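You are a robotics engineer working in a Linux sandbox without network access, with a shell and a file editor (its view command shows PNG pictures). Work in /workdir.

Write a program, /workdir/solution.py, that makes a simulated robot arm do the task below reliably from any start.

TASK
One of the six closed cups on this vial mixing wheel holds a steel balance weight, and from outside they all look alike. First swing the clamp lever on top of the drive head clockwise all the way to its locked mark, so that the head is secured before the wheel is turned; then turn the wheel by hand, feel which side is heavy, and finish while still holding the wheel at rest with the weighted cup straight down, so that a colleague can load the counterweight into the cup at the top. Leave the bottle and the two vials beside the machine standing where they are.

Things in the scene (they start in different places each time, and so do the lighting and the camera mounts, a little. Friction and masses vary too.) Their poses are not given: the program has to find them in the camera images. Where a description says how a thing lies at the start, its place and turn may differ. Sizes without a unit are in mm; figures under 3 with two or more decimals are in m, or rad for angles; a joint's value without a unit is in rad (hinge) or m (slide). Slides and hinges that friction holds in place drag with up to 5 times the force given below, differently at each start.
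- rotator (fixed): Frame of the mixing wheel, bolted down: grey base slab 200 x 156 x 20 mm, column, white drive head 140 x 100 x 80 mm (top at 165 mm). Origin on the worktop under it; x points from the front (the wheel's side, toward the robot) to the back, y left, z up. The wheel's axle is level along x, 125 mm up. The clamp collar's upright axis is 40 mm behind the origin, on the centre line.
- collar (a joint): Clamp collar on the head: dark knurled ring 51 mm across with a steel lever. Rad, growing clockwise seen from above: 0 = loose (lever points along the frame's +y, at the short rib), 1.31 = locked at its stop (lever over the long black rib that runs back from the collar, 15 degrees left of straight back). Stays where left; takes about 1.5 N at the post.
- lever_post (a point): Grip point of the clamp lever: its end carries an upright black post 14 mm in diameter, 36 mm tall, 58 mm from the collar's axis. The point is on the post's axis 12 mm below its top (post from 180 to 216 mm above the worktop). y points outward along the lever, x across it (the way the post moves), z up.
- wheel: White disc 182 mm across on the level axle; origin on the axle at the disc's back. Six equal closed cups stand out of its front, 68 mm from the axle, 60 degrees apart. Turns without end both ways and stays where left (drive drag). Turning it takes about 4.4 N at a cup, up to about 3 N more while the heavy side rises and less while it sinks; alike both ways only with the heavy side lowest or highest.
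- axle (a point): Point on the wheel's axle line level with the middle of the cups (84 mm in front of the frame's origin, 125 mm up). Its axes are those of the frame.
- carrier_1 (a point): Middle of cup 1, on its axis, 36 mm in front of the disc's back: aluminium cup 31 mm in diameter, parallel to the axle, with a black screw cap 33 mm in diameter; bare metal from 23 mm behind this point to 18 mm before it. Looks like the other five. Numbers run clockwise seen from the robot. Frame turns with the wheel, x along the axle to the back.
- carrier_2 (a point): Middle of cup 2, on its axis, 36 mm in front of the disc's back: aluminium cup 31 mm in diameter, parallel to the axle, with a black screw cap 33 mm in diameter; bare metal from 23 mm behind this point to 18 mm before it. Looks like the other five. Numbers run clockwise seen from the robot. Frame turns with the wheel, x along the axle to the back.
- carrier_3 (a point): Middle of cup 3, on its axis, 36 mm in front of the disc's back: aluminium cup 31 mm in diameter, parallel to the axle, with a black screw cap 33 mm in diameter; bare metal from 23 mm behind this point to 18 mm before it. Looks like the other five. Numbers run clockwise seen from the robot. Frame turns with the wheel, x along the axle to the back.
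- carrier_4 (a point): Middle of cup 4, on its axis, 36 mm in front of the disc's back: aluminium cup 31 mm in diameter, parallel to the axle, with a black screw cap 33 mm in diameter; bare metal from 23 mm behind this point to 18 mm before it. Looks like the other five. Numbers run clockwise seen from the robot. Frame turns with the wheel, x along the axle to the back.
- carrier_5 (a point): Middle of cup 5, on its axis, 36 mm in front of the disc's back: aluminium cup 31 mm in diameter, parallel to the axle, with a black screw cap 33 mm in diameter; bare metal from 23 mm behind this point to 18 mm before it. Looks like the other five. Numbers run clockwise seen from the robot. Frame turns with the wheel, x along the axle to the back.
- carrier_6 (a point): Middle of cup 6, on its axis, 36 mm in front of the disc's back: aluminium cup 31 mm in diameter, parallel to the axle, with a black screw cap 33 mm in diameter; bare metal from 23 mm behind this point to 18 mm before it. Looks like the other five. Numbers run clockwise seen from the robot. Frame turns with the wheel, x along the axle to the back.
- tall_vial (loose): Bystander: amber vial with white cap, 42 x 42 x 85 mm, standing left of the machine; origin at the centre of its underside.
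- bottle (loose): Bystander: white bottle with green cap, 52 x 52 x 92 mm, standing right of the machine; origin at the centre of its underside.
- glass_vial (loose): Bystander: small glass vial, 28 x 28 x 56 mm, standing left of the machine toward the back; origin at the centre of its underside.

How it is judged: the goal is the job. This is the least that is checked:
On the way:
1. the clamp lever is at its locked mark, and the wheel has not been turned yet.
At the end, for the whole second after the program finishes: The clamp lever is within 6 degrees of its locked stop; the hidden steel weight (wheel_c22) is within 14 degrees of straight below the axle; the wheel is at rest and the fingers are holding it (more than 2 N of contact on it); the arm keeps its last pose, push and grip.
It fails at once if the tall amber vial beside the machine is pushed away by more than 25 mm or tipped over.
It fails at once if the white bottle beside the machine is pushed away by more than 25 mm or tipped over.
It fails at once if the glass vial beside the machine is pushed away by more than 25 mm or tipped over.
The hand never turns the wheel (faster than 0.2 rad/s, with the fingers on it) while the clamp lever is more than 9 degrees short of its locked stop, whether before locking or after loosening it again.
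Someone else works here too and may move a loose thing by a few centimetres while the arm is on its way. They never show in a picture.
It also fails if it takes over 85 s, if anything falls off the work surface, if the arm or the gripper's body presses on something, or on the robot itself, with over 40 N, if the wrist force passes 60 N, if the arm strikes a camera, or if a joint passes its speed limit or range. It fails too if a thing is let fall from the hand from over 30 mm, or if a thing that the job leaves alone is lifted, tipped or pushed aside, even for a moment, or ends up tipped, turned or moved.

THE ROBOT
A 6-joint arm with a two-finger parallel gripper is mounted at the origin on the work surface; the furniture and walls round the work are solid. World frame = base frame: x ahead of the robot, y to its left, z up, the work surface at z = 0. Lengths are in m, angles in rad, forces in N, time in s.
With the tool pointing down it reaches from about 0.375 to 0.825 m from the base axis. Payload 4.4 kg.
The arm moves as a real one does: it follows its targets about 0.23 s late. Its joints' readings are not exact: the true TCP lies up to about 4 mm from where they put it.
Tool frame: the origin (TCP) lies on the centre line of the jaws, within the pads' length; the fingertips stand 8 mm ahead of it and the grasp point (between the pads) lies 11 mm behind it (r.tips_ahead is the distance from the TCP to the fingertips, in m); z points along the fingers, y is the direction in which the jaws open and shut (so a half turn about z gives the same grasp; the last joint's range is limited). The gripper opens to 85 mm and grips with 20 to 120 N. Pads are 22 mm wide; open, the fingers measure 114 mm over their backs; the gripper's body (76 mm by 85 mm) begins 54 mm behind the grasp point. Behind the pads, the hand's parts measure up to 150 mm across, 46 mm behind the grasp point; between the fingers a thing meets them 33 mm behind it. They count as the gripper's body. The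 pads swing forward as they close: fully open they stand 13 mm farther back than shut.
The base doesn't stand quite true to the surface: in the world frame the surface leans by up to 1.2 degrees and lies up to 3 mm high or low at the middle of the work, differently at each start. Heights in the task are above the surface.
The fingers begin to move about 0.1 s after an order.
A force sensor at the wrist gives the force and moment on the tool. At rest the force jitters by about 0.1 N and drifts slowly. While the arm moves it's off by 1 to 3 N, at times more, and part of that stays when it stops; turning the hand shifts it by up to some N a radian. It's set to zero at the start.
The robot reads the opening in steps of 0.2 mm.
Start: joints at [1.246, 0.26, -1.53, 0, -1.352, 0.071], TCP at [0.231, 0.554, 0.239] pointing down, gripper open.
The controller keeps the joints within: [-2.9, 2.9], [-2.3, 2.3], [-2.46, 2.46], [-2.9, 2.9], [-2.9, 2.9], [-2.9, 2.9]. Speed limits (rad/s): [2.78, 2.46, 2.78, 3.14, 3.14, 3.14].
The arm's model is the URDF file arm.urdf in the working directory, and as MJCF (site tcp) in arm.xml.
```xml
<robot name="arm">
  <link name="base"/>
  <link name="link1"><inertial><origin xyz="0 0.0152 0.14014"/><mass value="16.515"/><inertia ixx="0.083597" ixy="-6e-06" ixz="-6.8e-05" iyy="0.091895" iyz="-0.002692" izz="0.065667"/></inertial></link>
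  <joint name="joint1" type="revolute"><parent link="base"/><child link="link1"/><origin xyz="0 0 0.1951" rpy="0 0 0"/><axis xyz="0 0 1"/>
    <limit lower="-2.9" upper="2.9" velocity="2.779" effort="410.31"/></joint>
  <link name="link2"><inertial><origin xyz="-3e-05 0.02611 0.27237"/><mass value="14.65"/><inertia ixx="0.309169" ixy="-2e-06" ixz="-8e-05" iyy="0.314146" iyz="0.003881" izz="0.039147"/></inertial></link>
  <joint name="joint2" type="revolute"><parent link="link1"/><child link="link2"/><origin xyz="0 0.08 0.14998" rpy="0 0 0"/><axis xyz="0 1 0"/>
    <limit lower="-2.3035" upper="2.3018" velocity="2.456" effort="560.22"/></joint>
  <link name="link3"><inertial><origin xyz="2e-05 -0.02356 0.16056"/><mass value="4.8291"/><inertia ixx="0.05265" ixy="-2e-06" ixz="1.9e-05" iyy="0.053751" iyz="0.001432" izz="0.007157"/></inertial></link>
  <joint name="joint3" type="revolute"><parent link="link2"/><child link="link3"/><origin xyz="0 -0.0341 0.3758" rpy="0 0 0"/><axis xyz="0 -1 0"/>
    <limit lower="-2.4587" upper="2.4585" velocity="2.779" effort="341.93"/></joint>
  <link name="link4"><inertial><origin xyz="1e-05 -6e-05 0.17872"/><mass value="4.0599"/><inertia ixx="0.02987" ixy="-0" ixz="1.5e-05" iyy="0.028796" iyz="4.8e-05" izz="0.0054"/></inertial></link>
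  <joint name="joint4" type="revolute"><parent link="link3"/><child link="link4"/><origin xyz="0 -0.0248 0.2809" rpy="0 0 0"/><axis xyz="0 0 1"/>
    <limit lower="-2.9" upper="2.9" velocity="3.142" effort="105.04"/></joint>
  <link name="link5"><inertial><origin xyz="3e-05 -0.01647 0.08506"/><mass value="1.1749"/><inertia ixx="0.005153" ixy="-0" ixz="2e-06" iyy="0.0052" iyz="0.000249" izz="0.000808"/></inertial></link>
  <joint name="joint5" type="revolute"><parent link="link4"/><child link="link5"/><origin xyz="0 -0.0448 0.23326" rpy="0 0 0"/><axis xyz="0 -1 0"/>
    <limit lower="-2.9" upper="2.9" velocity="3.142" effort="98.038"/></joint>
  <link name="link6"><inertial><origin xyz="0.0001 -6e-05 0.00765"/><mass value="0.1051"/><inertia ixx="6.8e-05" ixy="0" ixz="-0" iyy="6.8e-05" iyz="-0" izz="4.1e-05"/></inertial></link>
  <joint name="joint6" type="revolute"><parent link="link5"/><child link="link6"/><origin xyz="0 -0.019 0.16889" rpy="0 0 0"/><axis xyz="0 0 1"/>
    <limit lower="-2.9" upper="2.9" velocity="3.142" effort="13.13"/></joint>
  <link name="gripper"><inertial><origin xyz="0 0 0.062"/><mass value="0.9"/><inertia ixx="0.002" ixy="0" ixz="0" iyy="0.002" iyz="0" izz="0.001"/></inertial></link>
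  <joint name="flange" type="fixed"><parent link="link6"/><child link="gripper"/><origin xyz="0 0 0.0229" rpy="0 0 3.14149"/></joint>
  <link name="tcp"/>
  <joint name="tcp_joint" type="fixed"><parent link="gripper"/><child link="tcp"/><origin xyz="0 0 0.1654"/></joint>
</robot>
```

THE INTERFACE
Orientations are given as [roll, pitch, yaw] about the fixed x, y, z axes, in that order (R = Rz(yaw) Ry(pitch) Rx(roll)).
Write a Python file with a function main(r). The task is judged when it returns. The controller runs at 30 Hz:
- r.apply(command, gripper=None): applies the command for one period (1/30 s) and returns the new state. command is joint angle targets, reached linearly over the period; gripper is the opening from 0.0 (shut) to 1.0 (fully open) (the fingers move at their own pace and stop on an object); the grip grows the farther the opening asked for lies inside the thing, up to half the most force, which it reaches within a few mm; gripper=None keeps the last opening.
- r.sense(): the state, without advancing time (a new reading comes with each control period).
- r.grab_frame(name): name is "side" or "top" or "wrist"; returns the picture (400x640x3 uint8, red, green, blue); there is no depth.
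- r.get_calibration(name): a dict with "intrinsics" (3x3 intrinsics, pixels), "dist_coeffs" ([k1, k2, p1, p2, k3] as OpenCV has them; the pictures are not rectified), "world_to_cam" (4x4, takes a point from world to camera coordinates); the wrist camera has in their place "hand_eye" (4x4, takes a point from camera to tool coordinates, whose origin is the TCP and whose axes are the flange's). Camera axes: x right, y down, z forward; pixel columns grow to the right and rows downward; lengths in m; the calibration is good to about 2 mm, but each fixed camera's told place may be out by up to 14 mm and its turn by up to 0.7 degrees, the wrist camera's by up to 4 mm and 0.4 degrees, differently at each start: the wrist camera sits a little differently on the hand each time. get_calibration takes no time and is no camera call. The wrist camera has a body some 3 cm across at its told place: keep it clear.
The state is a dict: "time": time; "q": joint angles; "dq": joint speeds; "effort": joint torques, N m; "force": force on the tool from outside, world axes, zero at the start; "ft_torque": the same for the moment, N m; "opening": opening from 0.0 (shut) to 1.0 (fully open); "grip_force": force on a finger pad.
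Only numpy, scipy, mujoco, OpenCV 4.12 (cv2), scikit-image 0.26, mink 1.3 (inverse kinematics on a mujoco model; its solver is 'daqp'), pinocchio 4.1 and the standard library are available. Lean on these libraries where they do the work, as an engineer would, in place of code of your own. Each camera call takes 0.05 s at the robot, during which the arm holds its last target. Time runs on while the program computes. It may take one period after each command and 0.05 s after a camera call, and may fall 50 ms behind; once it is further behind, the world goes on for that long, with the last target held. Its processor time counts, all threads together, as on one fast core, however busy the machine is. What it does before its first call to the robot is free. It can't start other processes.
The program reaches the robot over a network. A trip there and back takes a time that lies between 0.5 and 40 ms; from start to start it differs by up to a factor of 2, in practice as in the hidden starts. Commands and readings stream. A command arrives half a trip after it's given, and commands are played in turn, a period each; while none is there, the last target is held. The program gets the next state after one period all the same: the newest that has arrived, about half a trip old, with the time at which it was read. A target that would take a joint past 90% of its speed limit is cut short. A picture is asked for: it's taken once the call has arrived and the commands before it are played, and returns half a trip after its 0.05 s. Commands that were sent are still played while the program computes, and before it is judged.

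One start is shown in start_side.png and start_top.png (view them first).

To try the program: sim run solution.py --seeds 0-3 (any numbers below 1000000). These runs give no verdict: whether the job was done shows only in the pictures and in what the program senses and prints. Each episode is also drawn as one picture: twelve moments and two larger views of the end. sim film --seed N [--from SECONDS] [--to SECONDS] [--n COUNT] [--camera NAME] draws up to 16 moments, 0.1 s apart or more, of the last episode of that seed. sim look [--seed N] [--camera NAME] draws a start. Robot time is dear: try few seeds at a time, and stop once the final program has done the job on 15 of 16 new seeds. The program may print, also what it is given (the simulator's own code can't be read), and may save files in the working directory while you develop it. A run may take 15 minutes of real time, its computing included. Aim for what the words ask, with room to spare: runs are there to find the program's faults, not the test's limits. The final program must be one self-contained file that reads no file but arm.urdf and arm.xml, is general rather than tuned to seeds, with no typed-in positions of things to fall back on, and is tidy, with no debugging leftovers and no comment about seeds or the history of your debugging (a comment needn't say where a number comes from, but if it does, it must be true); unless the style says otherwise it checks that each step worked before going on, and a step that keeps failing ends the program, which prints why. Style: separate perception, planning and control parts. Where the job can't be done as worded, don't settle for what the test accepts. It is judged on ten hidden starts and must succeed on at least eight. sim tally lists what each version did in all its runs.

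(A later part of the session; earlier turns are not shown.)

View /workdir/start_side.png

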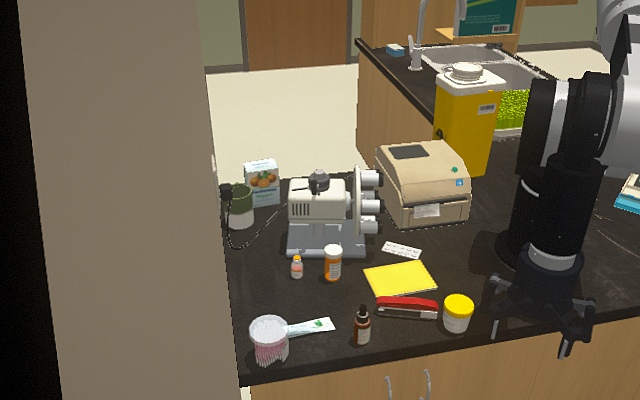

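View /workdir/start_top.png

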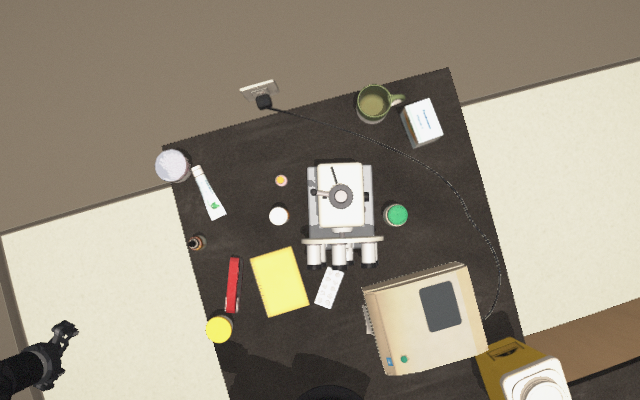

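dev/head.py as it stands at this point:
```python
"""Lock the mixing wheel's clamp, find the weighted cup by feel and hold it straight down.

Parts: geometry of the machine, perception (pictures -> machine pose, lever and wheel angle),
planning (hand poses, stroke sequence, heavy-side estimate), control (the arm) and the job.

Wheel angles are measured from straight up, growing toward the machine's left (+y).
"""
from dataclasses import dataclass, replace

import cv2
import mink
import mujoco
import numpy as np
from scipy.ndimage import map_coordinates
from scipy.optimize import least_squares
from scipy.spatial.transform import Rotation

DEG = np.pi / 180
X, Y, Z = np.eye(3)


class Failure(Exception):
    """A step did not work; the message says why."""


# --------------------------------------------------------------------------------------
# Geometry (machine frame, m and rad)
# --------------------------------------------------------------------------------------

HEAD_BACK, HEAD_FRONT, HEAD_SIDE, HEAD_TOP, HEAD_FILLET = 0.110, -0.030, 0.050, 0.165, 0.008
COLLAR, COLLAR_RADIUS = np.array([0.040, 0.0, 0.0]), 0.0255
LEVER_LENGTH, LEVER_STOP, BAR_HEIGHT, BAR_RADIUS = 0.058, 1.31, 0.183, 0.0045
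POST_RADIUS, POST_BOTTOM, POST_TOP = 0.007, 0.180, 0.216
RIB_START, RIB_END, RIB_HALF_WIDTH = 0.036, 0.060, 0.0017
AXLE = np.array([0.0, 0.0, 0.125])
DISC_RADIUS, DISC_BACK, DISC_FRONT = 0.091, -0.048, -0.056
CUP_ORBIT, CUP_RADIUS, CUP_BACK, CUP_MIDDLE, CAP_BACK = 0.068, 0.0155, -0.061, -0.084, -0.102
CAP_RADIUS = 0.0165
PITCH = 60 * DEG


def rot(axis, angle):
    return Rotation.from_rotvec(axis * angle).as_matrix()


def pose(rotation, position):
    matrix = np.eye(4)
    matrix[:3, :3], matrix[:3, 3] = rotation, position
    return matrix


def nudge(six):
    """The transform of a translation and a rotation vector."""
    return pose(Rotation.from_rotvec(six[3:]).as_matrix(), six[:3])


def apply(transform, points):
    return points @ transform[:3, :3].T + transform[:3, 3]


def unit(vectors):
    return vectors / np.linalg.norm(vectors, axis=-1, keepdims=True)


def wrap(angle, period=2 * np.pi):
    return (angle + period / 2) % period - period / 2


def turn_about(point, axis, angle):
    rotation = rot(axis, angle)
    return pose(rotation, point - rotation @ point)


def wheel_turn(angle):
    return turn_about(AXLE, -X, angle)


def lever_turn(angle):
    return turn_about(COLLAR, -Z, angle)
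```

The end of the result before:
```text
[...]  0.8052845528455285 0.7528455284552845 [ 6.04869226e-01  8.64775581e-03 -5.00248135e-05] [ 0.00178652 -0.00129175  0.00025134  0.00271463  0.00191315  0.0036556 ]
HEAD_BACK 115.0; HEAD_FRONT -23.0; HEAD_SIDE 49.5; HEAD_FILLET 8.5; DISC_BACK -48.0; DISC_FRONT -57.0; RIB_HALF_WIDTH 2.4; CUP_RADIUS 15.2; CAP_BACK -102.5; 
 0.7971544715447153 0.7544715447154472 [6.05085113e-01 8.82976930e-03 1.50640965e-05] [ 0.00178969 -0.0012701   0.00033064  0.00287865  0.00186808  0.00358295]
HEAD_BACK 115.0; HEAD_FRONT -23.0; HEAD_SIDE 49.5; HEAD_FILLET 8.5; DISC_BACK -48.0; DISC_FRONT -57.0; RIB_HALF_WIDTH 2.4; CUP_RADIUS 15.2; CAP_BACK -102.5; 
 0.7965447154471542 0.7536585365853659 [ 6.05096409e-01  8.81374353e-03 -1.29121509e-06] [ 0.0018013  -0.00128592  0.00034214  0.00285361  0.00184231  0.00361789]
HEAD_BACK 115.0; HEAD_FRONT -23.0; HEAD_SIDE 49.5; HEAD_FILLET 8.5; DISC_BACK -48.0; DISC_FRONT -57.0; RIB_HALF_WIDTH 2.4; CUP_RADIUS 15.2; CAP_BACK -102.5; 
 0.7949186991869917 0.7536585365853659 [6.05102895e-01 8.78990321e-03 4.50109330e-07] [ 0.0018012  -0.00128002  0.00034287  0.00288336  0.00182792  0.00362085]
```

```bash
cd /workdir; sed -i 's/0.110, -0.030, 0.050/0.116, -0.024, 0.050/; s/0.091, -0.048, -0.056/0.091, -0.048, -0.057/; s/0.036, 0.060, 0.0017/0.036, 0.060, 0.0022/; s/LEVER_LENGTH, LEVER_STOP, BAR_HEIGHT, BAR_RADIUS = .*/LEVER_LENGTH, LEVER_STOP = 0.058, 1.31/' dev/head.py
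cat > dev/ctl.py <<'E'
# --------------------------------------------------------------------------------------
# Planning
# --------------------------------------------------------------------------------------

FULL_OPENING = 0.085
GRASP_BEHIND_TCP = 0.011
DOWN = np.diag([1.0, -1.0, -1.0])     # fingers down, jaws across the machine, camera to the back

# Post and cups are pushed by one pad while they stand loosely between the jaws: a firm grip would
# turn every error of the path into side forces that drown the weight's pull.
POST_OPENING, CUP_OPENING = 0.028, 0.047
CUP_SLACK = np.arcsin((CUP_OPENING / 2 - CUP_RADIUS) / CUP_ORBIT)
CUP_CLEARANCE = 0.046                 # lift at which the fingertips pass over the cups
LEVER_CLEARANCE = 0.045
LOOK_HEIGHT = 0.27
HOLD_ANGLE = PITCH                    # the cup left of the top one is held, so the top one stays free


def look_pose(machine, x, y, yaw):
    return machine @ pose(rot(Z, yaw) @ DOWN, [x, y, LOOK_HEIGHT])


def survey_poses(machine):
    """Views with the hand turned two ways, which shows the error of the camera's mount."""
    return [look_pose(machine, -0.06, 0.0, 0.0),
            look_pose(machine, -0.08, 0.02, -90 * DEG),
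            look_pose(machine, 0.01, 0.03, -90 * DEG)]


def lever_pose(machine, angle, lead=0.0, lift=0.0):
    """The hand round the post at lever angle `angle`, `lead` ahead of centred on it.

    The camera faces inward and the wrist leans inward, away from the wall behind the machine.
    The hand turns with the lever as far as the last joint allows.
    """
    base = np.linalg.inv(machine)[:3, 3]
    bearing = np.arctan2(-base[1], COLLAR[0] + LEVER_LENGTH - base[0])
    swing = min(LEVER_STOP, 60 * DEG - bearing)
    hand = rot(Z, -90 * DEG - swing * angle / LEVER_STOP) @ DOWN @ rot(Y, -15 * DEG)
    post = apply(lever_turn(angle), COLLAR + LEVER_LENGTH * Y + POST_TOP * Z)
    return machine @ pose(hand, post + hand @ [0.0, -lead, GRASP_BEHIND_TCP] + lift * Z)


def cup_pose(machine, angle, lift=0.0):
    """The hand pointing at the axle, round the cup at wheel angle `angle`."""
    tcp = AXLE + (CUP_MIDDLE - 0.002) * X + (CUP_ORBIT - GRASP_BEHIND_TCP + lift) * Z
    return machine @ wheel_turn(angle) @ pose(DOWN, tcp)


# --------------------------------------------------------------------------------------
# Control
# --------------------------------------------------------------------------------------

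PERIOD = 1 / 30
LAG = 0.25
FORCE_LIMIT = 45.0


def ease(u):
    return u * u * (3 - 2 * u)


class Arm:
    """Cartesian motion of the hand, with the wrist force watched."""

    def __init__(self, robot):
        self.model = mujoco.MjModel.from_xml_path("arm.xml")
        self.configuration = mink.Configuration(self.model)
        self.task = mink.FrameTask("tcp", "site", position_cost=1.0, orientation_cost=0.3)
        self.limits = [mink.ConfigurationLimit(self.model)]
        self.robot = robot
        self.state = robot.sense()
        self.joints = self.state["q"].copy()
        self.target = self.tool_at(self.joints)
        self.opening = FULL_OPENING
        self.log = []; self.tag = ''; self.pics = []  # DEV

    def tool_at(self, joints):
        self.configuration.update(joints)
        return self.configuration.get_transform_frame_to_world("tcp", "site").as_matrix()

    def tool(self):
        return self.tool_at(self.state["q"])

    def solve(self, target):
        self.configuration.update(self.joints)
        self.task.set_target(mink.SE3.from_matrix(target))
        for _ in range(3):
            step = mink.solve_ik(self.configuration, [self.task], 1.0, "daqp", 1e-6, limits=self.limits)
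            self.configuration.integrate_inplace(step, 1.0)
        if np.linalg.norm(self.task.compute_error(self.configuration)[:3]) > 0.003:
            raise Failure(f"the hand cannot reach {target[:3, 3].round(3)}")
        return self.configuration.q.copy()

    def step(self, target):
        """Command one period; returns the hand's measured pose and the force on it."""
        self.joints, self.target = self.solve(target), target
        self.state = self.robot.apply(self.joints, self.opening / FULL_OPENING)
        self.log.append(dict(self.state, tag=self.tag, T=self.tool(), Tc=target))  # DEV
        if np.linalg.norm(self.state["force"]) > FORCE_LIMIT:
            raise Failure("the hand met an unexpected resistance")
        return self.tool(), self.state["force"]

    def follow(self, path, start, end, duration):
        """Follow path(s) from s = start to s = end, from rest to rest; returns the readings."""
        count = max(1, round(duration / PERIOD))
        return [self.step(path(start + (end - start) * ease(i / count))) for i in range(1, count + 1)]

    def wait(self, duration):
        return [self.step(self.target) for _ in range(round(duration / PERIOD))]

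    def move(self, goal, speed=0.25, turn_rate=1.1):
        """Move in a straight line at the given mean speeds."""
        start = self.target
        shift = goal[:3, 3] - start[:3, 3]
        turn = Rotation.from_matrix(goal[:3, :3] @ start[:3, :3].T).as_rotvec()
        duration = max(0.4, np.linalg.norm(shift) / speed, np.linalg.norm(turn) / turn_rate)
        self.follow(lambda s: pose(rot(turn, s) @ start[:3, :3], start[:3, 3] + s * shift), 0.0, 1.0, duration)

    def look(self):
        self.wait(2 * LAG)
        picture = self.robot.grab_frame("wrist")
        self.pics.append((picture, self.tool()))  # DEV
        return View(picture, self.robot.get_calibration("wrist"), self.tool())


E
cat > dev/job1.py <<'E'
def main(r):
    import pickle
    arm=Arm(r); top=(r.grab_frame('top'),r.get_calibration('top')); out=dict(top=top,wc=r.get_calibration('wrist'),log=arm.log,pics=arm.pics)
    rough=locate_roughly(View(*top))
    try:
        views=[]
        for i,p in enumerate(survey_poses(rough.machine)):
            arm.move(p,speed=.3); views.append(arm.look())
        e=locate_finely(views,rough); M=e.machine; out['M']=M
        print(arm.state['time'])
        arm.opening=POST_OPENING; arm.tag='lever'
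        arm.move(lever_pose(M,e.lever,lift=LEVER_CLEARANCE)); arm.move(lever_pose(M,e.lever),speed=.05)
        lead=POST_OPENING/2-POST_RADIUS
        arm.move(lever_pose(M,e.lever,lead))
        path=lambda a:lever_pose(M,a,lead)
        a=LEVER_STOP-9*DEG
        arm.follow(path,e.lever,a,1.8); arm.tag='creep'
        t=M[:3,:3]@rot(-Z,LEVER_STOP)@X; F=[]
        while a<LEVER_STOP+8*DEG:
            a+=6*DEG*PERIOD
            F.append(-arm.step(path(a))[1]@t)
            if len(F)>21 and F[-1]>np.median(F[10:21])+5: break
        print('stop',a/DEG,np.round(F,1),arm.joints)
        arm.tag='off'
        arm.move(lever_pose(M,a-1.5*DEG)); arm.move(lever_pose(M,a-1.5*DEG,lift=LEVER_CLEARANCE),speed=.08)
        arm.move(survey_poses(M)[2]); read_lever([arm.look()],e); print(arm.state['time'])
        arm.opening=CUP_OPENING
        a=wrap(e.wheel,PITCH)
        arm.move(look_pose(M,CUP_MIDDLE,0,0)); arm.move(cup_pose(M,a,CUP_CLEARANCE))
        for k in range(7):
            arm.tag=f'in{k}'
            arm.move(cup_pose(M,a),speed=.07); arm.wait(.3)
            arm.tag=f'push{k}'
            arm.follow(lambda s:cup_pose(M,s),a,PITCH/2+CUP_SLACK,1.8)
            arm.tag=f'out{k}'
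            arm.move(cup_pose(M,PITCH/2)); arm.move(cup_pose(M,PITCH/2,CUP_CLEARANCE),speed=.1)
            if k in(0,3,6): read_wheel([arm.look()],e)
            a=-PITCH/2; arm.tag=f'back{k}'
            arm.follow(lambda s:cup_pose(M,s,CUP_CLEARANCE),PITCH/2,a,1.1)
    finally:
        pickle.dump(out,open('data/r_%d_%d.pkl'%tuple(rough.machine[:2,3]*1000),'wb'))
E
cat dev/{head,perc,ctl,job1}.py > dev/run.py; sim run dev/run.py --seeds 1-2; ls data
```

```text
seed 1: ran (52.27 s, 0.49 s of it while the program computed)
  peaks (forces smoothed over 0.04 s; joint_speed as a share of its limit): {'wrist_N': 16.43, 'joint_speed': 0.52}
  printed:
    match 0.78 12 0.036 0.036
    match 0.65 2 0.014 -0.02
    wheel 18.0 0.91
    fit 0.75 [6.035e-01 8.200e-03 6.000e-04] [-0.42  1.43 11.49] [ 1.6 -1.2 -0.2] [ 0.08  0.15 -0.04] 18.8
    lever 6.5 1.22
    5.7333
    stop 77.05747116213786 [13.  13.  12.5 12.6 12.6 12.8 12.6 12.6 12.4 12.  12.1 12.2 11.8 12.3
     12.  12.  11.7 11.7 11.8 12.  12.  12.1 11.9 11.8 12.2 12.3 12.  11.9
     12.1 12.  12.1 12.4 12.3 12.4 12.2 12.1 12.3 11.9 12.  12.  12.3 12.2
     12.1 12.  12.  12.2 12.1 12.3 12.3 13.1 14.5 14.9 16.  16.9 18.1] [ 0.05947829  0.37970032 -1.45896494  0.1207869  -1.09556579  2.62624749]
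    lever 75.8 1.5
    14.1417
    wheel -30.0 1.33
    wheel -29.0 1.35
    wheel -29.0 1.35
seed 2: ran (52.41 s, 0.5 s of it while the program computed)
  peaks (forces smoothed over 0.04 s; joint_speed as a share of its limit): {'wrist_N': 17.64, 'joint_speed': 0.52}
  printed:
    match 0.76 -12 0.046 -0.062
    match 0.63 2 -0.01 -0.006
    wheel 2.0 1.31
    fit 0.83 [ 5.948e-01 -6.090e-02 -5.000e-04] [  0.11   0.38 -10.44] [-1.2 -2.3 -0.8] [ 0.08 -0.06 -0.16] 2.1
    lever 11.8 1.16
    5.8833
    stop 78.25747116213786 [3.  2.5 2.6 3.2 3.7 3.  3.  2.8 3.  2.8 2.8 2.7 2.9 3.  3.  3.2 3.  3.1
     3.1 3.2 3.1 3.1 3.1 3.3 3.7 3.3 3.2 3.1 2.8 2.9 3.  2.9 3.2 2.9 2.9 2.9
     3.1 3.2 3.4 3.3 3.1 3.3 3.3 3.  2.8 2.9 3.4 3.1 3.  3.  3.  3.1 3.4 3.2
     3.2 3.3 3.3 5.3 6.3 7.9 9.8] [-0.10536608  0.35296336 -1.49294068  0.13763736 -1.07205248  2.61603465]
    lever 75.5 1.41
    14.3
    wheel -28.0 1.36
    wheel -28.0 1.34
    wheel -27.0 1.33
seed 1 drawn, picture: /workdir/pics/film_4_1.png
seed 2 drawn, picture: /workdir/pics/film_4_2.png
2 run
m.png
r_596_27.pkl
r_606_-53.pkl
s0_0_54201.pkl
v1_598.pkl
w.png
```

```bash
cd /workdir; cat > dev/p1.py <<'E'
import pickle,glob,sys
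exec(open('dev/head.py').read())
np.set_printoptions(linewidth=220,suppress=True,precision=2)
for f in sys.argv[1:]:
    d=pickle.load(open(f,'rb'));M=d['M'];Mi=np.linalg.inv(M);L=d['log'];print(f)
    def info(s):
        T=Mi@s['T'];p=T[:3,3]-AXLE;a=np.arctan2(p[1],p[2]);R=wheel_turn(a)[:3,:3]
        return np.r_[a/DEG,np.hypot(p[1],p[2])*1000,p[0]*1000,-(R.T@M[:3,:3].T@s['force']),s['opening']*85,-(R.T@M[:3,:3].T@s['ft_torque'])[0]]
    g=np.arange(-28,36,4)
    for col,name in ((4,'Ft'),(5,'Fr'),(3,'Fx'),(1,'rad'),(6,'open')):
      print(name,g)
      for k in range(1,7):
        A=np.array([info(s) for s in L if s['tag'] in(f'push{k}',f'out{k}')]);A=A[:A[:,0].argmax()]
        B=np.array([info(s) for s in L if s['tag']==f'in{k}'])[-3:].mean(0)
        v=np.interp(g,A[:,0],A[:,col]);print(k,'%6.2f'%B[col],v,v[4:-1].mean().round(2))
        if col in(1,6,3) and k>1:break
    for k in range(1,6):
        A=np.array([info(s) for s in L if s['tag'] in(f'back{k}',f'in{k+1}')])[::-1];print('back',np.interp(g,np.sort(A[:,0]),A[np.argsort(A[:,0]),4]))
E
python dev/p1.py data/r_*
```

View /workdir/pics/film_4_1.png

```text
data/r_596_27.pkl
Ft [-28 -24 -20 -16 -12  -8  -4   0   4   8  12  16  20  24  28  32]
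1   1.33 [ 1.06  2.43  2.3   2.56  2.8   1.74  1.72  1.13  1.75  0.65  0.34  0.74  1.55 -0.42  0.25  0.19] 1.11
2   0.93 [1.38 1.73 1.07 0.88 2.01 1.98 1.   0.48 0.66 1.63 1.32 1.1  2.54 1.69 2.85 2.34] 1.57
3   1.36 [1.52 0.46 2.78 3.75 3.73 3.88 2.87 2.71 2.61 2.28 3.14 3.4  4.95 3.72 6.83 6.59] 3.65
4   1.39 [ 0.5   0.65  5.4   5.73  5.58  5.19  5.32  5.71  6.37  6.57  4.07  5.49  5.55  5.1  10.32  9.47] 5.93
5   1.34 [1.52 1.28 6.82 7.12 6.78 7.06 6.17 6.53 6.81 5.67 5.22 4.72 4.87 5.46 8.02 8.31] 6.12
6   1.12 [1.14 1.13 5.01 5.28 5.34 4.61 4.94 3.96 2.79 3.11 2.44 2.98 4.4  2.84 3.71 3.62] 3.74
Fr [-28 -24 -20 -16 -12  -8  -4   0   4   8  12  16  20  24  28  32]
1   0.94 [ 0.96  2.87  1.7   3.54  1.49  1.02  0.97  0.4   1.06  0.23  0.89  0.27 -0.44 -0.9  -3.7  -2.99] 0.12
2   1.19 [ 0.86  0.78  0.42  0.49  0.89  0.4   0.69  0.12  0.31  0.62  0.97  0.61 -1.06  0.07 -4.13 -4.9 ] -0.05
3   1.15 [ 0.89  1.47  2.41  2.89  2.54  1.58  1.87  0.87  1.33  1.32  3.11  2.09 -0.34  2.04 -7.55 -8.58] 0.8
4   1.11 [ 0.92  1.12  4.59  4.19  5.09  5.52  4.19  5.33  4.64  2.77  4.11  3.7   2.24  2.44 -9.05 -9.13] 2.82
5   0.78 [ 0.66  0.86  6.48  5.3   3.98  5.38  5.42  5.26  4.43  3.95  3.99  3.86  1.83  2.06 -8.74 -8.91] 2.85
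6   1.02 [ 1.14  1.34  3.48  3.39  2.62  3.13  2.74  2.61  1.54  1.67  1.65  1.05 -0.41  0.94 -4.42 -5.07] 1.19
Fx [-28 -24 -20 -16 -12  -8  -4   0   4   8  12  16  20  24  28  32]
1   2.28 [2.38 2.27 2.4  2.55 0.05 1.32 2.61 1.9  1.09 2.08 2.77 3.34 3.89 2.59 1.74 2.54] 2.13
2   2.52 [2.24 1.88 3.04 2.61 1.97 1.23 1.16 1.16 1.58 1.83 1.9  3.41 3.43 3.06 3.95 1.98] 2.24
rad [-28 -24 -20 -16 -12  -8  -4   0   4   8  12  16  20  24  28  32]
1  58.71 [52.04 53.77 55.46 56.22 56.5  56.76 57.09 57.45 57.79 58.03 58.19 59.58 61.23 62.06 61.85 61.08] 58.78
2  58.44 [52.14 53.85 55.57 56.34 56.61 56.86 57.14 57.51 57.84 58.1  58.25 59.63 61.28 62.04 61.83 61.15] 58.83
open [-28 -24 -20 -16 -12  -8  -4   0   4   8  12  16  20  24  28  32]
1  46.92 [46.92 46.92 46.92 46.92 46.92 46.92 46.92 46.92 46.92 46.92 46.92 46.92 46.92 46.92 46.92 46.92] 46.92
2  46.92 [46.92 46.92 46.92 46.92 46.92 46.92 46.92 46.92 46.92 46.92 46.92 46.92 46.92 46.92 46.92 46.92] 46.92
back [ 1.5   1.87  1.31  0.8   0.1   0.58 -0.35 -0.48 -1.56  0.47  0.19 -0.61 -1.42 -2.33 -1.09 -1.41]
back [ 1.09  2.03  1.52  0.87  0.57 -0.11 -0.18  0.58  0.14  0.05 -1.26 -0.75 -1.17 -1.54 -2.   -1.69]
back [ 0.9   1.82  0.68  1.01  1.08  0.26 -1.01 -0.7  -1.14 -0.33 -0.08  0.07 -0.43 -1.15 -0.96 -1.49]
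back [ 0.75  1.05 -0.27  0.03 -0.44  1.26  1.34  0.6   0.34 -1.19 -0.67 -0.47 -0.3  -1.65 -2.89 -2.18]
back [ 1.38  2.25  1.96  1.68  0.9  -0.02 -0.14 -0.56 -1.31 -1.09 -1.66 -1.08 -1.71 -1.81 -1.51 -1.63]
data/r_606_-53.pkl
Ft [-28 -24 -20 -16 -12  -8  -4   0   4   8  12  16  20  24  28  32]
1   1.51 [1.92 1.68 5.87 6.09 5.54 5.13 4.94 5.48 4.79 4.64 6.1  6.72 7.13 6.52 5.37 4.83] 5.67
2   1.25 [1.37 2.23 3.51 3.39 4.13 4.35 3.97 3.64 3.47 2.48 2.25 2.71 3.36 2.79 2.64 1.96] 3.25
3   1.12 [1.27 1.14 2.5  2.75 2.33 2.84 2.53 2.7  3.02 3.18 4.44 2.88 3.91 4.45 4.89 4.3 ] 3.38
4   1.20 [1.53 1.31 3.13 4.36 4.3  3.57 5.99 4.01 5.25 4.41 6.78 6.71 8.   6.73 8.16 8.53] 5.81
5   0.76 [ 1.96  1.75  6.47  6.26  6.96  7.22  7.16  6.94  7.34  6.7  10.42  9.87 10.38 11.45 10.69 10.41] 8.65
6   1.34 [ 1.41  1.73  7.52  7.06  7.57  7.06  7.68  7.43  6.72  6.47 10.8  11.17 10.09  9.98  9.3   8.57] 8.57
Fr [-28 -24 -20 -16 -12  -8  -4   0   4   8  12  16  20  24  28  32]
1  -0.05 [ 0.57  0.58  2.88  2.93  2.11  2.03  2.64  2.75  1.1   0.56 -4.91 -4.15 -3.61 -3.2  -2.98 -3.53] -0.7
2   0.39 [ 0.26 -0.15  1.87  1.35  0.81  1.18  0.79  1.01 -0.54  0.06 -2.04 -1.59 -1.72 -1.85 -1.89 -1.4 ] -0.52
3   0.30 [-0.09 -0.47  0.63  0.95  0.58  1.59  1.4   1.26  1.43  0.03 -1.08 -1.37 -2.47 -3.1  -2.58 -2.48] -0.39
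4   0.35 [ 0.48 -0.68  0.48  0.82  2.44  2.26  2.17  1.37  2.03  2.21 -3.7  -4.38 -5.2  -4.52 -4.93 -5.05] -0.93
5   0.20 [ 0.06 -0.01  2.62  3.51  2.92  3.17  3.53  3.38  1.83  1.2  -6.7  -7.29 -9.34 -9.05 -7.71 -7.89] -2.19
6   0.31 [ 0.66  0.36  4.62  3.41  2.76  2.84  3.97  4.01  2.82  1.95 -5.58 -6.55 -6.71 -7.07 -6.96 -6.23] -1.32
Fx [-28 -24 -20 -16 -12  -8  -4   0   4   8  12  16  20  24  28  32]
1   1.05 [ 1.39  1.39 -0.34 -1.58 -2.22 -2.15 -1.36  2.34  3.11 -1.96 -3.19 -2.06  0.74  2.19  2.38  1.55] -0.2
2   0.94 [ 0.82  0.98  0.8  -0.94 -0.25 -0.05 -1.18  1.9   2.52 -0.82 -1.4  -0.29 -0.09  0.86  1.55  2.09] 0.25
rad [-28 -24 -20 -16 -12  -8  -4   0   4   8  12  16  20  24  28  32]
1  57.78 [53.3  54.2  55.02 55.37 55.67 55.99 56.3  57.34 58.94 59.88 58.59 56.41 55.35 54.95 54.69 54.38] 56.74
2  57.74 [53.31 54.23 55.03 55.43 55.75 56.04 56.33 57.35 59.05 60.06 58.88 56.46 55.15 54.71 54.53 54.29] 56.76
open [-28 -24 -20 -16 -12  -8  -4   0   4   8  12  16  20  24  28  32]
1  46.92 [46.92 46.92 46.92 46.92 46.92 46.92 46.92 46.92 46.92 46.92 46.92 46.92 46.92 46.92 46.92 46.92] 46.92
2  46.92 [46.92 46.92 46.92 46.92 46.92 46.92 46.92 46.92 46.92 46.92 46.92 46.92 46.92 46.92 46.92 46.92] 46.92
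back [ 1.22  1.86  2.02  2.04  2.36  0.99  0.86  1.41  1.17  0.71  0.    0.59  1.39 -0.14 -0.08 -0.77]
back [ 1.2   1.77  2.63  2.49  2.19  2.14  0.96  1.48  1.42  0.69 -0.12  0.82  0.46  0.58  0.57 -0.21]
back [ 0.78  0.97  1.16  0.4   0.02  0.04  0.64  0.73  0.82 -0.12 -0.68  0.93  0.29  0.11 -0.4  -0.38]
back [ 1.61  1.28  1.98  1.22  0.77  1.22  0.15 -0.    0.08 -0.02  0.98  0.67 -0.45 -0.94 -0.43  0.13]
back [ 1.47  1.48  1.7   1.14  2.63  2.14  2.3   1.12  0.46  0.23  0.16  0.15  1.22 -0.62 -0.69  0.08]
```

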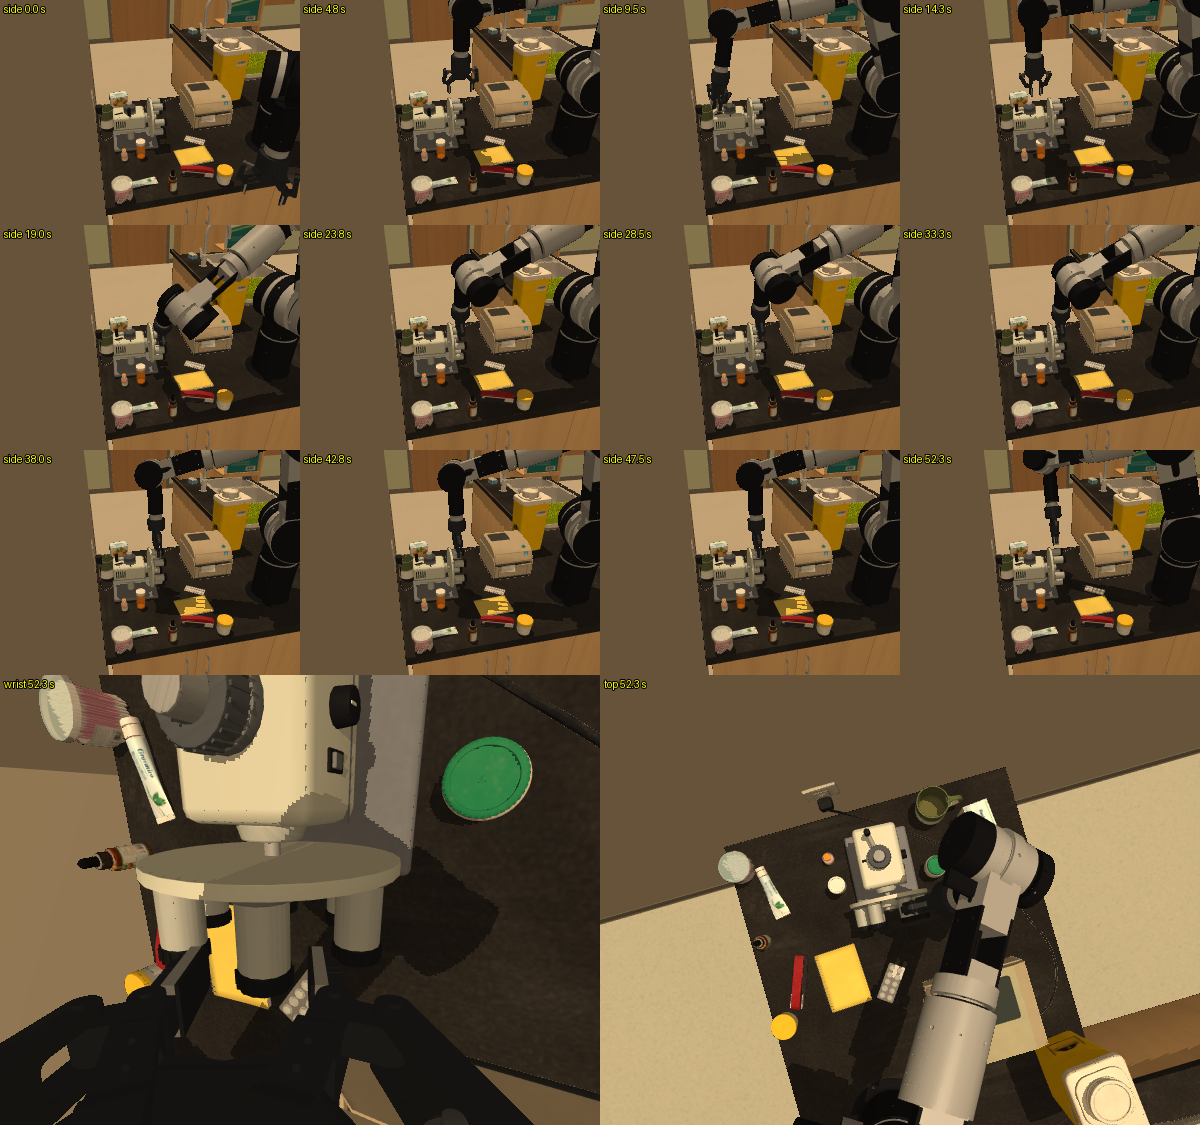

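```bash
cd /workdir; python - <<'E'
s=open('dev/ctl.py').read()
s=s.replace("CUP_CLEARANCE = 0.046 ","CUP_CLEARANCE = 0.050 ")
s=s.replace("""HOLD_ANGLE = PITCH                    # the cup left of the top one is held, so the top one stays free
""","""HOLD_OPENING = 0.028
""")
s=s.replace("POST_OPENING, CUP_OPENING = 0.028, 0.047\n","POST_OPENING, CUP_OPENING = 0.028, 0.047\nPOST_SLACK = POST_OPENING / 2 - POST_RADIUS\n")
a=s.index("def cup_pose"); b=s.index("# ----",a)
s=s[:a]+'''def cup_pose(machine, angle, lift=0.0):
    """The hand round the cup at wheel angle `angle`, leaning away from the disc and the wall."""
    hand = DOWN @ rot(Y, 10 * DEG)
    grasp = AXLE + (CUP_MIDDLE - 0.002) * X + (CUP_ORBIT + lift) * Z
    return machine @ wheel_turn(angle) @ pose(hand, grasp + GRASP_BEHIND_TCP * hand[:, 2])


def stroke_effort(machine, readings):
    """Mean turning force at the cup over the middle of a stroke from the top to the left."""
    to_machine = np.linalg.inv(machine)
    efforts = []
    for tool, force in readings:
        _, y, z = apply(to_machine, tool[:3, 3]) - AXLE
        angle = np.arctan2(y, z)
        if abs(angle - CUP_SLACK - PITCH / 2) < 23 * DEG:
            _, along, outward = -(to_machine[:3, :3] @ force) @ rot(-X, angle)
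            # The pad's friction acts on the cup's trailing side and so turns the wheel as well.
            efforts.append(along + outward * CUP_RADIUS / CUP_ORBIT)
    return np.mean(efforts)


def heavy_side(efforts):
    """From the efforts of successive strokes: further strokes to bring the weight down, or None if unsure.

    All strokes share one path, so the drag and the force sensor's errors add the same to each.
    What differs is the weight's pull, a sine of its angle.
    """
    still_to_turn = (len(efforts) - 0.5 - np.arange(len(efforts))) * PITCH
    basis = np.stack([np.ones(len(efforts)), np.sin(still_to_turn), -np.cos(still_to_turn)], 1)
    fit = np.linalg.lstsq(basis, efforts, rcond=None)[0]
    scatter = np.linalg.norm(basis @ fit - efforts) / np.sqrt(len(efforts) - 3)
    pull, angle = np.hypot(fit[1], fit[2]), np.arctan2(fit[2], fit[1])
    off_cup = wrap(angle, PITCH)
    print(f"weight pulls {pull:.1f} N (scatter {scatter:.2f} N), "
          f"now at {angle / DEG:.0f} deg, {abs(off_cup) / DEG:.0f} deg from a cup")
    if pull < max(0.7, 3 * scatter) or abs(off_cup) > 18 * DEG:
        return None
    return (round((np.pi - angle) / PITCH) + 2) % 6 - 2


'''+s[b:]
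s=s.replace("FORCE_LIMIT = 45.0","FORCE_LIMIT = 50.0")
s=s.replace("""            raise Failure("the hand met an unexpected resistance")""","""            self.robot.apply(self.state["q"])
            raise Failure("the hand met an unexpected resistance")""")
s=s.replace("""    def look(self):
        self.wait(2 * LAG)
""","""    def look(self):
        self.wait(SETTLE)
""").replace("LAG = 0.25","SETTLE = 0.45                         # about twice the arm's lag")
open('dev/ctl.py','w').write(s)
E
cat > dev/job.py <<'E'
# --------------------------------------------------------------------------------------
# The job
# --------------------------------------------------------------------------------------

def survey(robot, arm):
    rough = locate_roughly(View(robot.grab_frame("top"), robot.get_calibration("top")))
    robot.dev['rough'] = rough.machine  # DEV
    for shift in (0.0, -0.015):
        views = []
        for goal in survey_poses(rough.machine @ pose(np.eye(3), shift * X)):
            arm.move(goal, speed=0.3)
            views.append(arm.look())
        try:
            return locate_finely(views, rough)
        except Failure as failure:
            print(f"survey: {failure}")
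    raise Failure("the machine could not be located")


def swing_lever(arm, machine, angle):
    """Push the post round from `angle`, slowly at the end, until the stop is felt."""
    def pushing(at):
        return lever_pose(machine, at, lead=POST_SLACK)

    arm.opening = POST_OPENING
    arm.move(lever_pose(machine, angle, lift=LEVER_CLEARANCE))
    arm.move(lever_pose(machine, angle), speed=0.05)
    arm.move(pushing(angle))
    creep_from = LEVER_STOP - 9 * DEG
    if angle < creep_from:
        arm.follow(pushing, angle, creep_from, 1.8)
        angle = creep_from

    forward = machine[:3, :3] @ rot(-Z, LEVER_STOP) @ X
    pushes = []
    while angle < LEVER_STOP + 8 * DEG:
        angle += 6 * DEG * PERIOD
        pushes.append(-arm.step(pushing(angle))[1] @ forward)
        if len(pushes) > 20 and pushes[-1] > np.median(pushes[10:20]) + 5.0:
            break
    print('stop', round(angle / DEG, 1), round(np.median(pushes[10:20]), 1))  # DEV

    angle = min(angle, LEVER_STOP)
    arm.move(lever_pose(machine, angle))
    arm.move(lever_pose(machine, angle, lift=LEVER_CLEARANCE), speed=0.08)


def lock_clamp(arm, estimate):
    angle = estimate.lever
    for _ in range(3):
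        swing_lever(arm, estimate.machine, angle)
        arm.move(survey_poses(estimate.machine)[-1])
        angle = read_lever([arm.look()], estimate)
        print(f"lever seen at {angle / DEG:.1f} deg, its stop is at {LEVER_STOP / DEG:.1f} deg")
        if angle > LEVER_STOP - 3 * DEG:
            return
    raise Failure("the clamp lever does not reach its locked mark")


class WheelTurner:
    """Turns the wheel in strokes between the top and the next cup's place to the left."""

    def __init__(self, arm, estimate):
        self.arm, self.estimate, self.machine = arm, estimate, estimate.machine
        self.angle = None                # where the hand is round a cup

    def cup_seen_near(self, expected, tolerance):
        error = wrap(read_wheel([self.arm.look()], self.estimate) - expected, PITCH)
        if abs(error) > tolerance:
            raise Failure(f"the wheel stands {error / DEG:.0f} deg from where it should")
        return expected + error

    def reach_cup(self, angle):
        """Lift off the last cup, swing over to the one at `angle` and lower the jaws round it."""
        def above(at):
            return cup_pose(self.machine, at, CUP_CLEARANCE)

        self.arm.opening = CUP_OPENING
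        self.arm.tag = 'reach'  # DEV
        if self.angle is None:
            self.arm.move(look_pose(self.machine, CUP_MIDDLE, 0.0, 0.0))
            self.arm.move(above(0.0))
            self.arm.follow(above, 0.0, angle, 1.2 * np.sqrt(angle / PITCH))
        else:
            self.arm.move(above(self.angle), speed=0.1)
            self.arm.follow(above, self.angle, angle, 1.2)
        self.angle = self.cup_seen_near(angle, 12 * DEG)
        self.arm.move(cup_pose(self.machine, self.angle), speed=0.075)

    def push_to(self, angle):
        """Push the cup to `angle` and centre the jaws on it; returns the readings of the push."""
        def around(at):
            return cup_pose(self.machine, at)

        end = angle + np.copysign(CUP_SLACK, angle - self.angle)
        self.arm.tag = 'push'  # DEV
        readings = self.arm.follow(around, self.angle, end, 1.8 * np.sqrt(abs(end - self.angle) / PITCH))
        self.arm.follow(around, end, angle, 0.4)
        self.angle = angle
        return readings

    def stroke(self, start, end):
        if self.angle != start:
            self.reach_cup(start)
        return self.push_to(end)

    def feel_weight(self):
        """Turn the wheel once round, further if in doubt; returns the strokes still needed."""
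        self.stroke(self.estimate.wheel % PITCH, PITCH)
        efforts = []
        while len(efforts) < 8:
            efforts.append(stroke_effort(self.machine, self.stroke(0.0, PITCH)))
            if len(efforts) >= 6:
                print("stroke efforts (N):", np.round(efforts, 1))
                strokes = heavy_side(np.array(efforts))
                if strokes is not None:
                    return strokes
        raise Failure("no heavy side can be felt for sure")

    def advance(self, strokes):
        for _ in range(abs(strokes)):
            self.stroke(*((0.0, PITCH) if strokes > 0 else (PITCH, 0.0)))

    def hold(self):
        """Grip the cup left of the top one, which leaves the top one free for loading."""
        if self.angle != PITCH:
            self.reach_cup(PITCH)
            self.arm.move(cup_pose(self.machine, PITCH))
        self.arm.tag = 'hold'  # DEV
        self.arm.wait(SETTLE)
        self.arm.opening = HOLD_OPENING
        self.arm.wait(0.8)
        width, grip = self.arm.state["opening"] * FULL_OPENING, self.arm.state["grip_force"]
        if abs(width - 2 * CUP_RADIUS) > 0.003 or grip < 5.0:
            raise Failure(f"the cup is not held (jaws {width * 1000:.1f} mm, grip {grip:.0f} N)")
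        error = self.cup_seen_near(0.0, 8 * DEG)
        print(f"holding with {grip:.0f} N, weighted cup {abs(error) / DEG:.0f} deg from straight down")


def main(r):
    arm = Arm(r)
    import pickle; r = type('P', (), dict(dev={}, grab_frame=staticmethod(r.grab_frame), get_calibration=staticmethod(r.get_calibration)))  # DEV
    try:
        estimate = survey(r, arm)
        r.dev['M'] = estimate.machine; r.dev['mount'] = estimate.mount  # DEV
        lock_clamp(arm, estimate)
        turner = WheelTurner(arm, estimate)
        turner.advance(turner.feel_weight())
        turner.hold()
        if 'verify' in globals(): verify(turner)  # DEV
    except Failure as failure:
        print(f"stopped: {failure}")
    pickle.dump(dict(r.dev, log=arm.log, pics=arm.pics, wc=r.get_calibration('wrist')), open('data/j_%d_%d.pkl' % tuple(r.dev['rough'][:2, 3] * 1000), 'wb'))  # DEV
E
cat > dev/verify.py <<'E'


def verify(t):
    """Independent check: sweep both ways from the final pose, minus the same sweep in the air."""
    arm,M=t.arm,t.machine
    if arm.state['time']>68: return
    arm.opening=CUP_OPENING; arm.wait(.5); Mi=np.linalg.inv(M)
    def sweep(l,a,b,sg):
        R=arm.follow(lambda s:cup_pose(M,s,l),a,b,2.6); o=[]
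        for T,f in R:
            _,y,z=apply(Mi,T[:3,3])-AXLE; an=np.arctan2(y,z); _,al,ou=-(Mi[:3,:3]@f)@rot(-X,an)
            o.append((an-sg*CUP_SLACK,al+sg*ou*CUP_RADIUS/CUP_ORBIT))
        o=np.array(o); return np.array([o[abs(o[:,0]-g*DEG)<8*DEG,1].mean() for g in (50,35,20,5,-10)])
    a=sweep(0,PITCH,-30*DEG,-1); b=sweep(0,-30*DEG,PITCH+CUP_SLACK,1)
    arm.move(cup_pose(M,PITCH)); arm.move(cup_pose(M,PITCH,CUP_CLEARANCE),speed=.1)
    c=sweep(CUP_CLEARANCE,PITCH,-30*DEG,-1); d=sweep(CUP_CLEARANCE,-30*DEG,PITCH+CUP_SLACK,1)
    g=(a+b-c-d)/2; x=(np.array([50,35,20,5,-10])-60)*DEG
    p=np.linalg.lstsq(np.c_[np.sin(x),np.cos(x)],g,rcond=None)[0]
    print('VERIFY gravity',g.round(2),'drag',((b-d-a+c)/2).round(1),'amp %.1f, off bottom %.0f deg'%(np.hypot(*p),np.arctan2(p[1],p[0])/DEG))
E
cat > dev/build.sh <<'E'
cat dev/{head,perc,ctl,job}.py > dev/run.py
cat dev/run.py dev/verify.py > dev/runv.py
grep -v '# DEV' dev/run.py > solution.py
E
bash dev/build.sh; cat > dev/t7.py <<'E'
import itertools
exec(open('solution.py').read())
# sign test
for j in range(6):
    h=j*PITCH; ef=np.array([5-3*np.sin(h-(5.5-k)*PITCH) for k in range(6)]); print(j*60,heavy_side(ef))
class R:
    def __init__(s): s.q=np.array([1.246,.26,-1.53,0,-1.352,.071]); s.Q=[]
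    def sense(s): return dict(q=s.q,force=np.zeros(3))
    def apply(s,q,g=None): s.q=q; s.Q.append(q); return s.sense()
for x,y,yaw in itertools.product((.46,.62),(-.08,.13),(-16,16)):
    r=R();a=Arm(r);M=pose(rot(Z,yaw*DEG),[x,y,0]);e=Estimate(M,np.zeros(6),.3,.1)
    for p in survey_poses(M): a.move(p,speed=.3)
    swing_lever(a,M,.0); a.move(survey_poses(M)[-1]); n=len(r.Q)
    t=WheelTurner(a,e); t.cup_seen_near=lambda a,b:a
    t.stroke(.99,PITCH);t.advance(2);t.advance(-2)
    Q=np.array(r.Q); w=[]
    for q in Q:
        T=a.tool_at(q);w.append((T[:3,3]-.357*T[:3,2]-[.723,.34,0])@[.967,.255,0])
    print(x,y,yaw,Q.min(0).round(2),Q.max(0).round(2),(abs(np.diff(Q,axis=0)).max(0)*30/[2.78,2.46,2.78,3.14,3.14,3.14]).max().round(2),'wrist-wall',round(max(w[:n]),3),round(max(w[n:]),3))
E
python dev/t7.py
```

```text
weight pulls 3.0 N (scatter 0.00 N), now at -0 deg, 0 deg from a cup
0 3
weight pulls 3.0 N (scatter 0.00 N), now at 60 deg, 0 deg from a cup
60 2
weight pulls 3.0 N (scatter 0.00 N), now at 120 deg, 0 deg from a cup
120 1
weight pulls 3.0 N (scatter 0.00 N), now at -180 deg, 0 deg from a cup
180 0
weight pulls 3.0 N (scatter 0.00 N), now at -120 deg, 0 deg from a cup
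240 -1
weight pulls 3.0 N (scatter 0.00 N), now at -60 deg, 0 deg from a cup
300 -2
0.46 -0.08 -16 [-0.18 -0.52 -2.34 -0.71 -1.67  0.07] [ 1.25  0.52 -1.53  0.27 -1.01  2.68] 0.56 wrist-wall -0.337 -0.284
Traceback (most recent call last):
  File "/workdir/dev/t7.py", line 15, in <module>
    t.stroke(.99,PITCH);t.advance(2);t.advance(-2)
    ~~~~~~~~^^^^^^^^^^^
  File "<string>", line 583, in stroke
  File "<string>", line 563, in reach_cup
  File "<string>", line 465, in follow
  File "<string>", line 455, in step
  File "<string>", line 450, in solve
Failure: the hand cannot reach [ 0.367 -0.06   0.222]
```

```bash
cd /workdir; python - <<'E'
s=open('dev/ctl.py').read()
s=s.replace('''    """The hand round the cup at wheel angle `angle`, leaning away from the disc and the wall."""
    hand = DOWN @ rot(Y, 10 * DEG)
''','''    """The hand round the cup at wheel angle `angle`.

    It leans away from the wall behind the machine, except close in, where the elbow cannot fold so far.
    """
    hand = DOWN @ rot(Y, np.interp(np.linalg.norm(machine[:2, 3]), [0.50, 0.60], [0.0, 10 * DEG]))
''')
open('dev/ctl.py','w').write(s)
E
bash dev/build.sh; sed -i 's/(.46,.62),(-.08,.13)/(.45,.53,.62),(-.08,.13)/' dev/t7.py; python dev/t7.py | tail -12
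```

```text
0 3
weight pulls 3.0 N (scatter 0.00 N), now at 60 deg, 0 deg from a cup
60 2
weight pulls 3.0 N (scatter 0.00 N), now at 120 deg, 0 deg from a cup
120 1
weight pulls 3.0 N (scatter 0.00 N), now at -180 deg, 0 deg from a cup
180 0
weight pulls 3.0 N (scatter 0.00 N), now at -120 deg, 0 deg from a cup
240 -1
weight pulls 3.0 N (scatter 0.00 N), now at -60 deg, 0 deg from a cup
300 -2
0.45 -0.08 -16 [-0.18 -0.41 -2.21 -0.6  -1.76  0.07] [ 1.25  0.58 -1.53  0.27 -1.01  2.68] 0.54 wrist-wall -0.347 -0.239
Traceback (most recent call last):
  File "/workdir/dev/t7.py", line 15, in <module>
    t.stroke(.99,PITCH);t.advance(2);t.advance(-2)
                        ~~~~~~~~~^^^
  File "<string>", line 604, in advance
  File "<string>", line 587, in stroke
  File "<string>", line 579, in push_to
  File "<string>", line 468, in follow
  File "<string>", line 458, in step
  File "<string>", line 453, in solve
Failure: the hand cannot reach [ 0.358 -0.071  0.171]
```

```bash
cd /workdir; python - <<'E'
s=open('dev/t7.py').read()
s=s.replace("    t.stroke(.99,PITCH);t.advance(2);t.advance(-2)","    try: t.stroke(.99,PITCH);t.advance(2);t.advance(-2)\n    except Failure as f: print(f,a.joints.round(2))").replace("(.45,.53,.62)","(.45,.475,.53,.62)")
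open('dev/t7.py','w').write(s)
E
python dev/t7.py | tail -n +13
```

```text
0.45 -0.08 -16 [-0.18 -0.41 -2.21 -0.6  -1.76  0.07] [ 1.25  0.58 -1.53  0.27 -1.01  2.68] 0.54 wrist-wall -0.347 -0.239
the hand cannot reach [ 0.358 -0.071  0.171] [ 0.47 -0.36 -2.46 -0.62 -1.25  0.46]
0.45 -0.08 16 [-0.16 -0.49 -2.46 -0.9  -1.51 -0.44] [ 1.25  0.26 -1.53  0.27 -1.03  2.58] 0.64 wrist-wall -0.323 -0.362
0.45 0.13 -16 [ 0.19 -0.32 -2.21 -0.41 -2.    0.07] [ 1.25  0.86 -1.32  0.25 -1.02  2.63] 0.57 wrist-wall -0.29 -0.186
0.45 0.13 16 [ 0.26 -0.35 -2.2  -0.67 -1.7  -0.05] [ 1.25  0.53 -1.53  0.27 -1.01  2.69] 0.54 wrist-wall -0.27 -0.308
0.475 -0.08 -16 [-0.17 -0.35 -2.15 -0.63 -1.76  0.07] [ 1.25  0.62 -1.53  0.27 -1.01  2.68] 0.54 wrist-wall -0.323 -0.215
0.475 -0.08 16 [-0.26 -0.41 -2.44 -0.95 -1.49 -0.57] [ 1.25  0.26 -1.53  0.27 -1.02  2.59] 0.63 wrist-wall -0.299 -0.338
0.475 0.13 -16 [ 0.18 -0.25 -2.15 -0.44 -2.02  0.07] [ 1.25  0.9  -1.26  0.25 -1.02  2.63] 0.56 wrist-wall -0.266 -0.162
0.475 0.13 16 [ 0.25 -0.27 -2.15 -0.7  -1.69 -0.07] [ 1.25  0.56 -1.53  0.27 -1.01  2.69] 0.54 wrist-wall -0.246 -0.284
0.53 -0.08 -16 [-0.16 -0.24 -2.07 -0.71 -1.74  0.07] [ 1.25  0.68 -1.53  0.27 -1.02  2.68] 0.54 wrist-wall -0.269 -0.181
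0.53 -0.08 16 [-0.25 -0.3  -2.38 -1.08 -1.47 -0.58] [ 1.25  0.28 -1.53  0.27 -1.03  2.6 ] 0.62 wrist-wall -0.246 -0.285
0.53 0.13 -16 [ 0.17 -0.16 -2.08 -0.55 -2.    0.07] [ 1.25  0.95 -1.17  0.25 -1.03  2.63] 0.55 wrist-wall -0.213 -0.133
0.53 0.13 16 [ 0.22 -0.18 -2.1  -0.83 -1.62 -0.11] [ 1.25  0.57 -1.53  0.27 -1.02  2.7 ] 0.54 wrist-wall -0.193 -0.231
0.62 -0.08 -16 [-0.14 -0.11 -1.95 -0.85 -1.69  0.07] [ 1.25  0.78 -1.3   0.27 -1.01  2.68] 0.54 wrist-wall -0.182 -0.129
0.62 -0.08 16 [-0.25 -0.15 -2.28 -1.28 -1.53 -0.59] [ 1.25  0.5  -1.25  0.27 -0.9   2.62] 0.65 wrist-wall -0.159 -0.197
0.62 0.13 -16 [ 0.15  0.01 -1.94 -0.71 -1.98  0.07] [ 1.25  1.08 -0.96  0.25 -0.98  2.64] 0.54 wrist-wall -0.126 -0.075
0.62 0.13 16 [ 0.17 -0.03 -1.98 -1.   -1.51 -0.16] [ 1.25  0.62 -1.24  0.27 -1.01  2.71] 0.54 wrist-wall -0.105 -0.144
```

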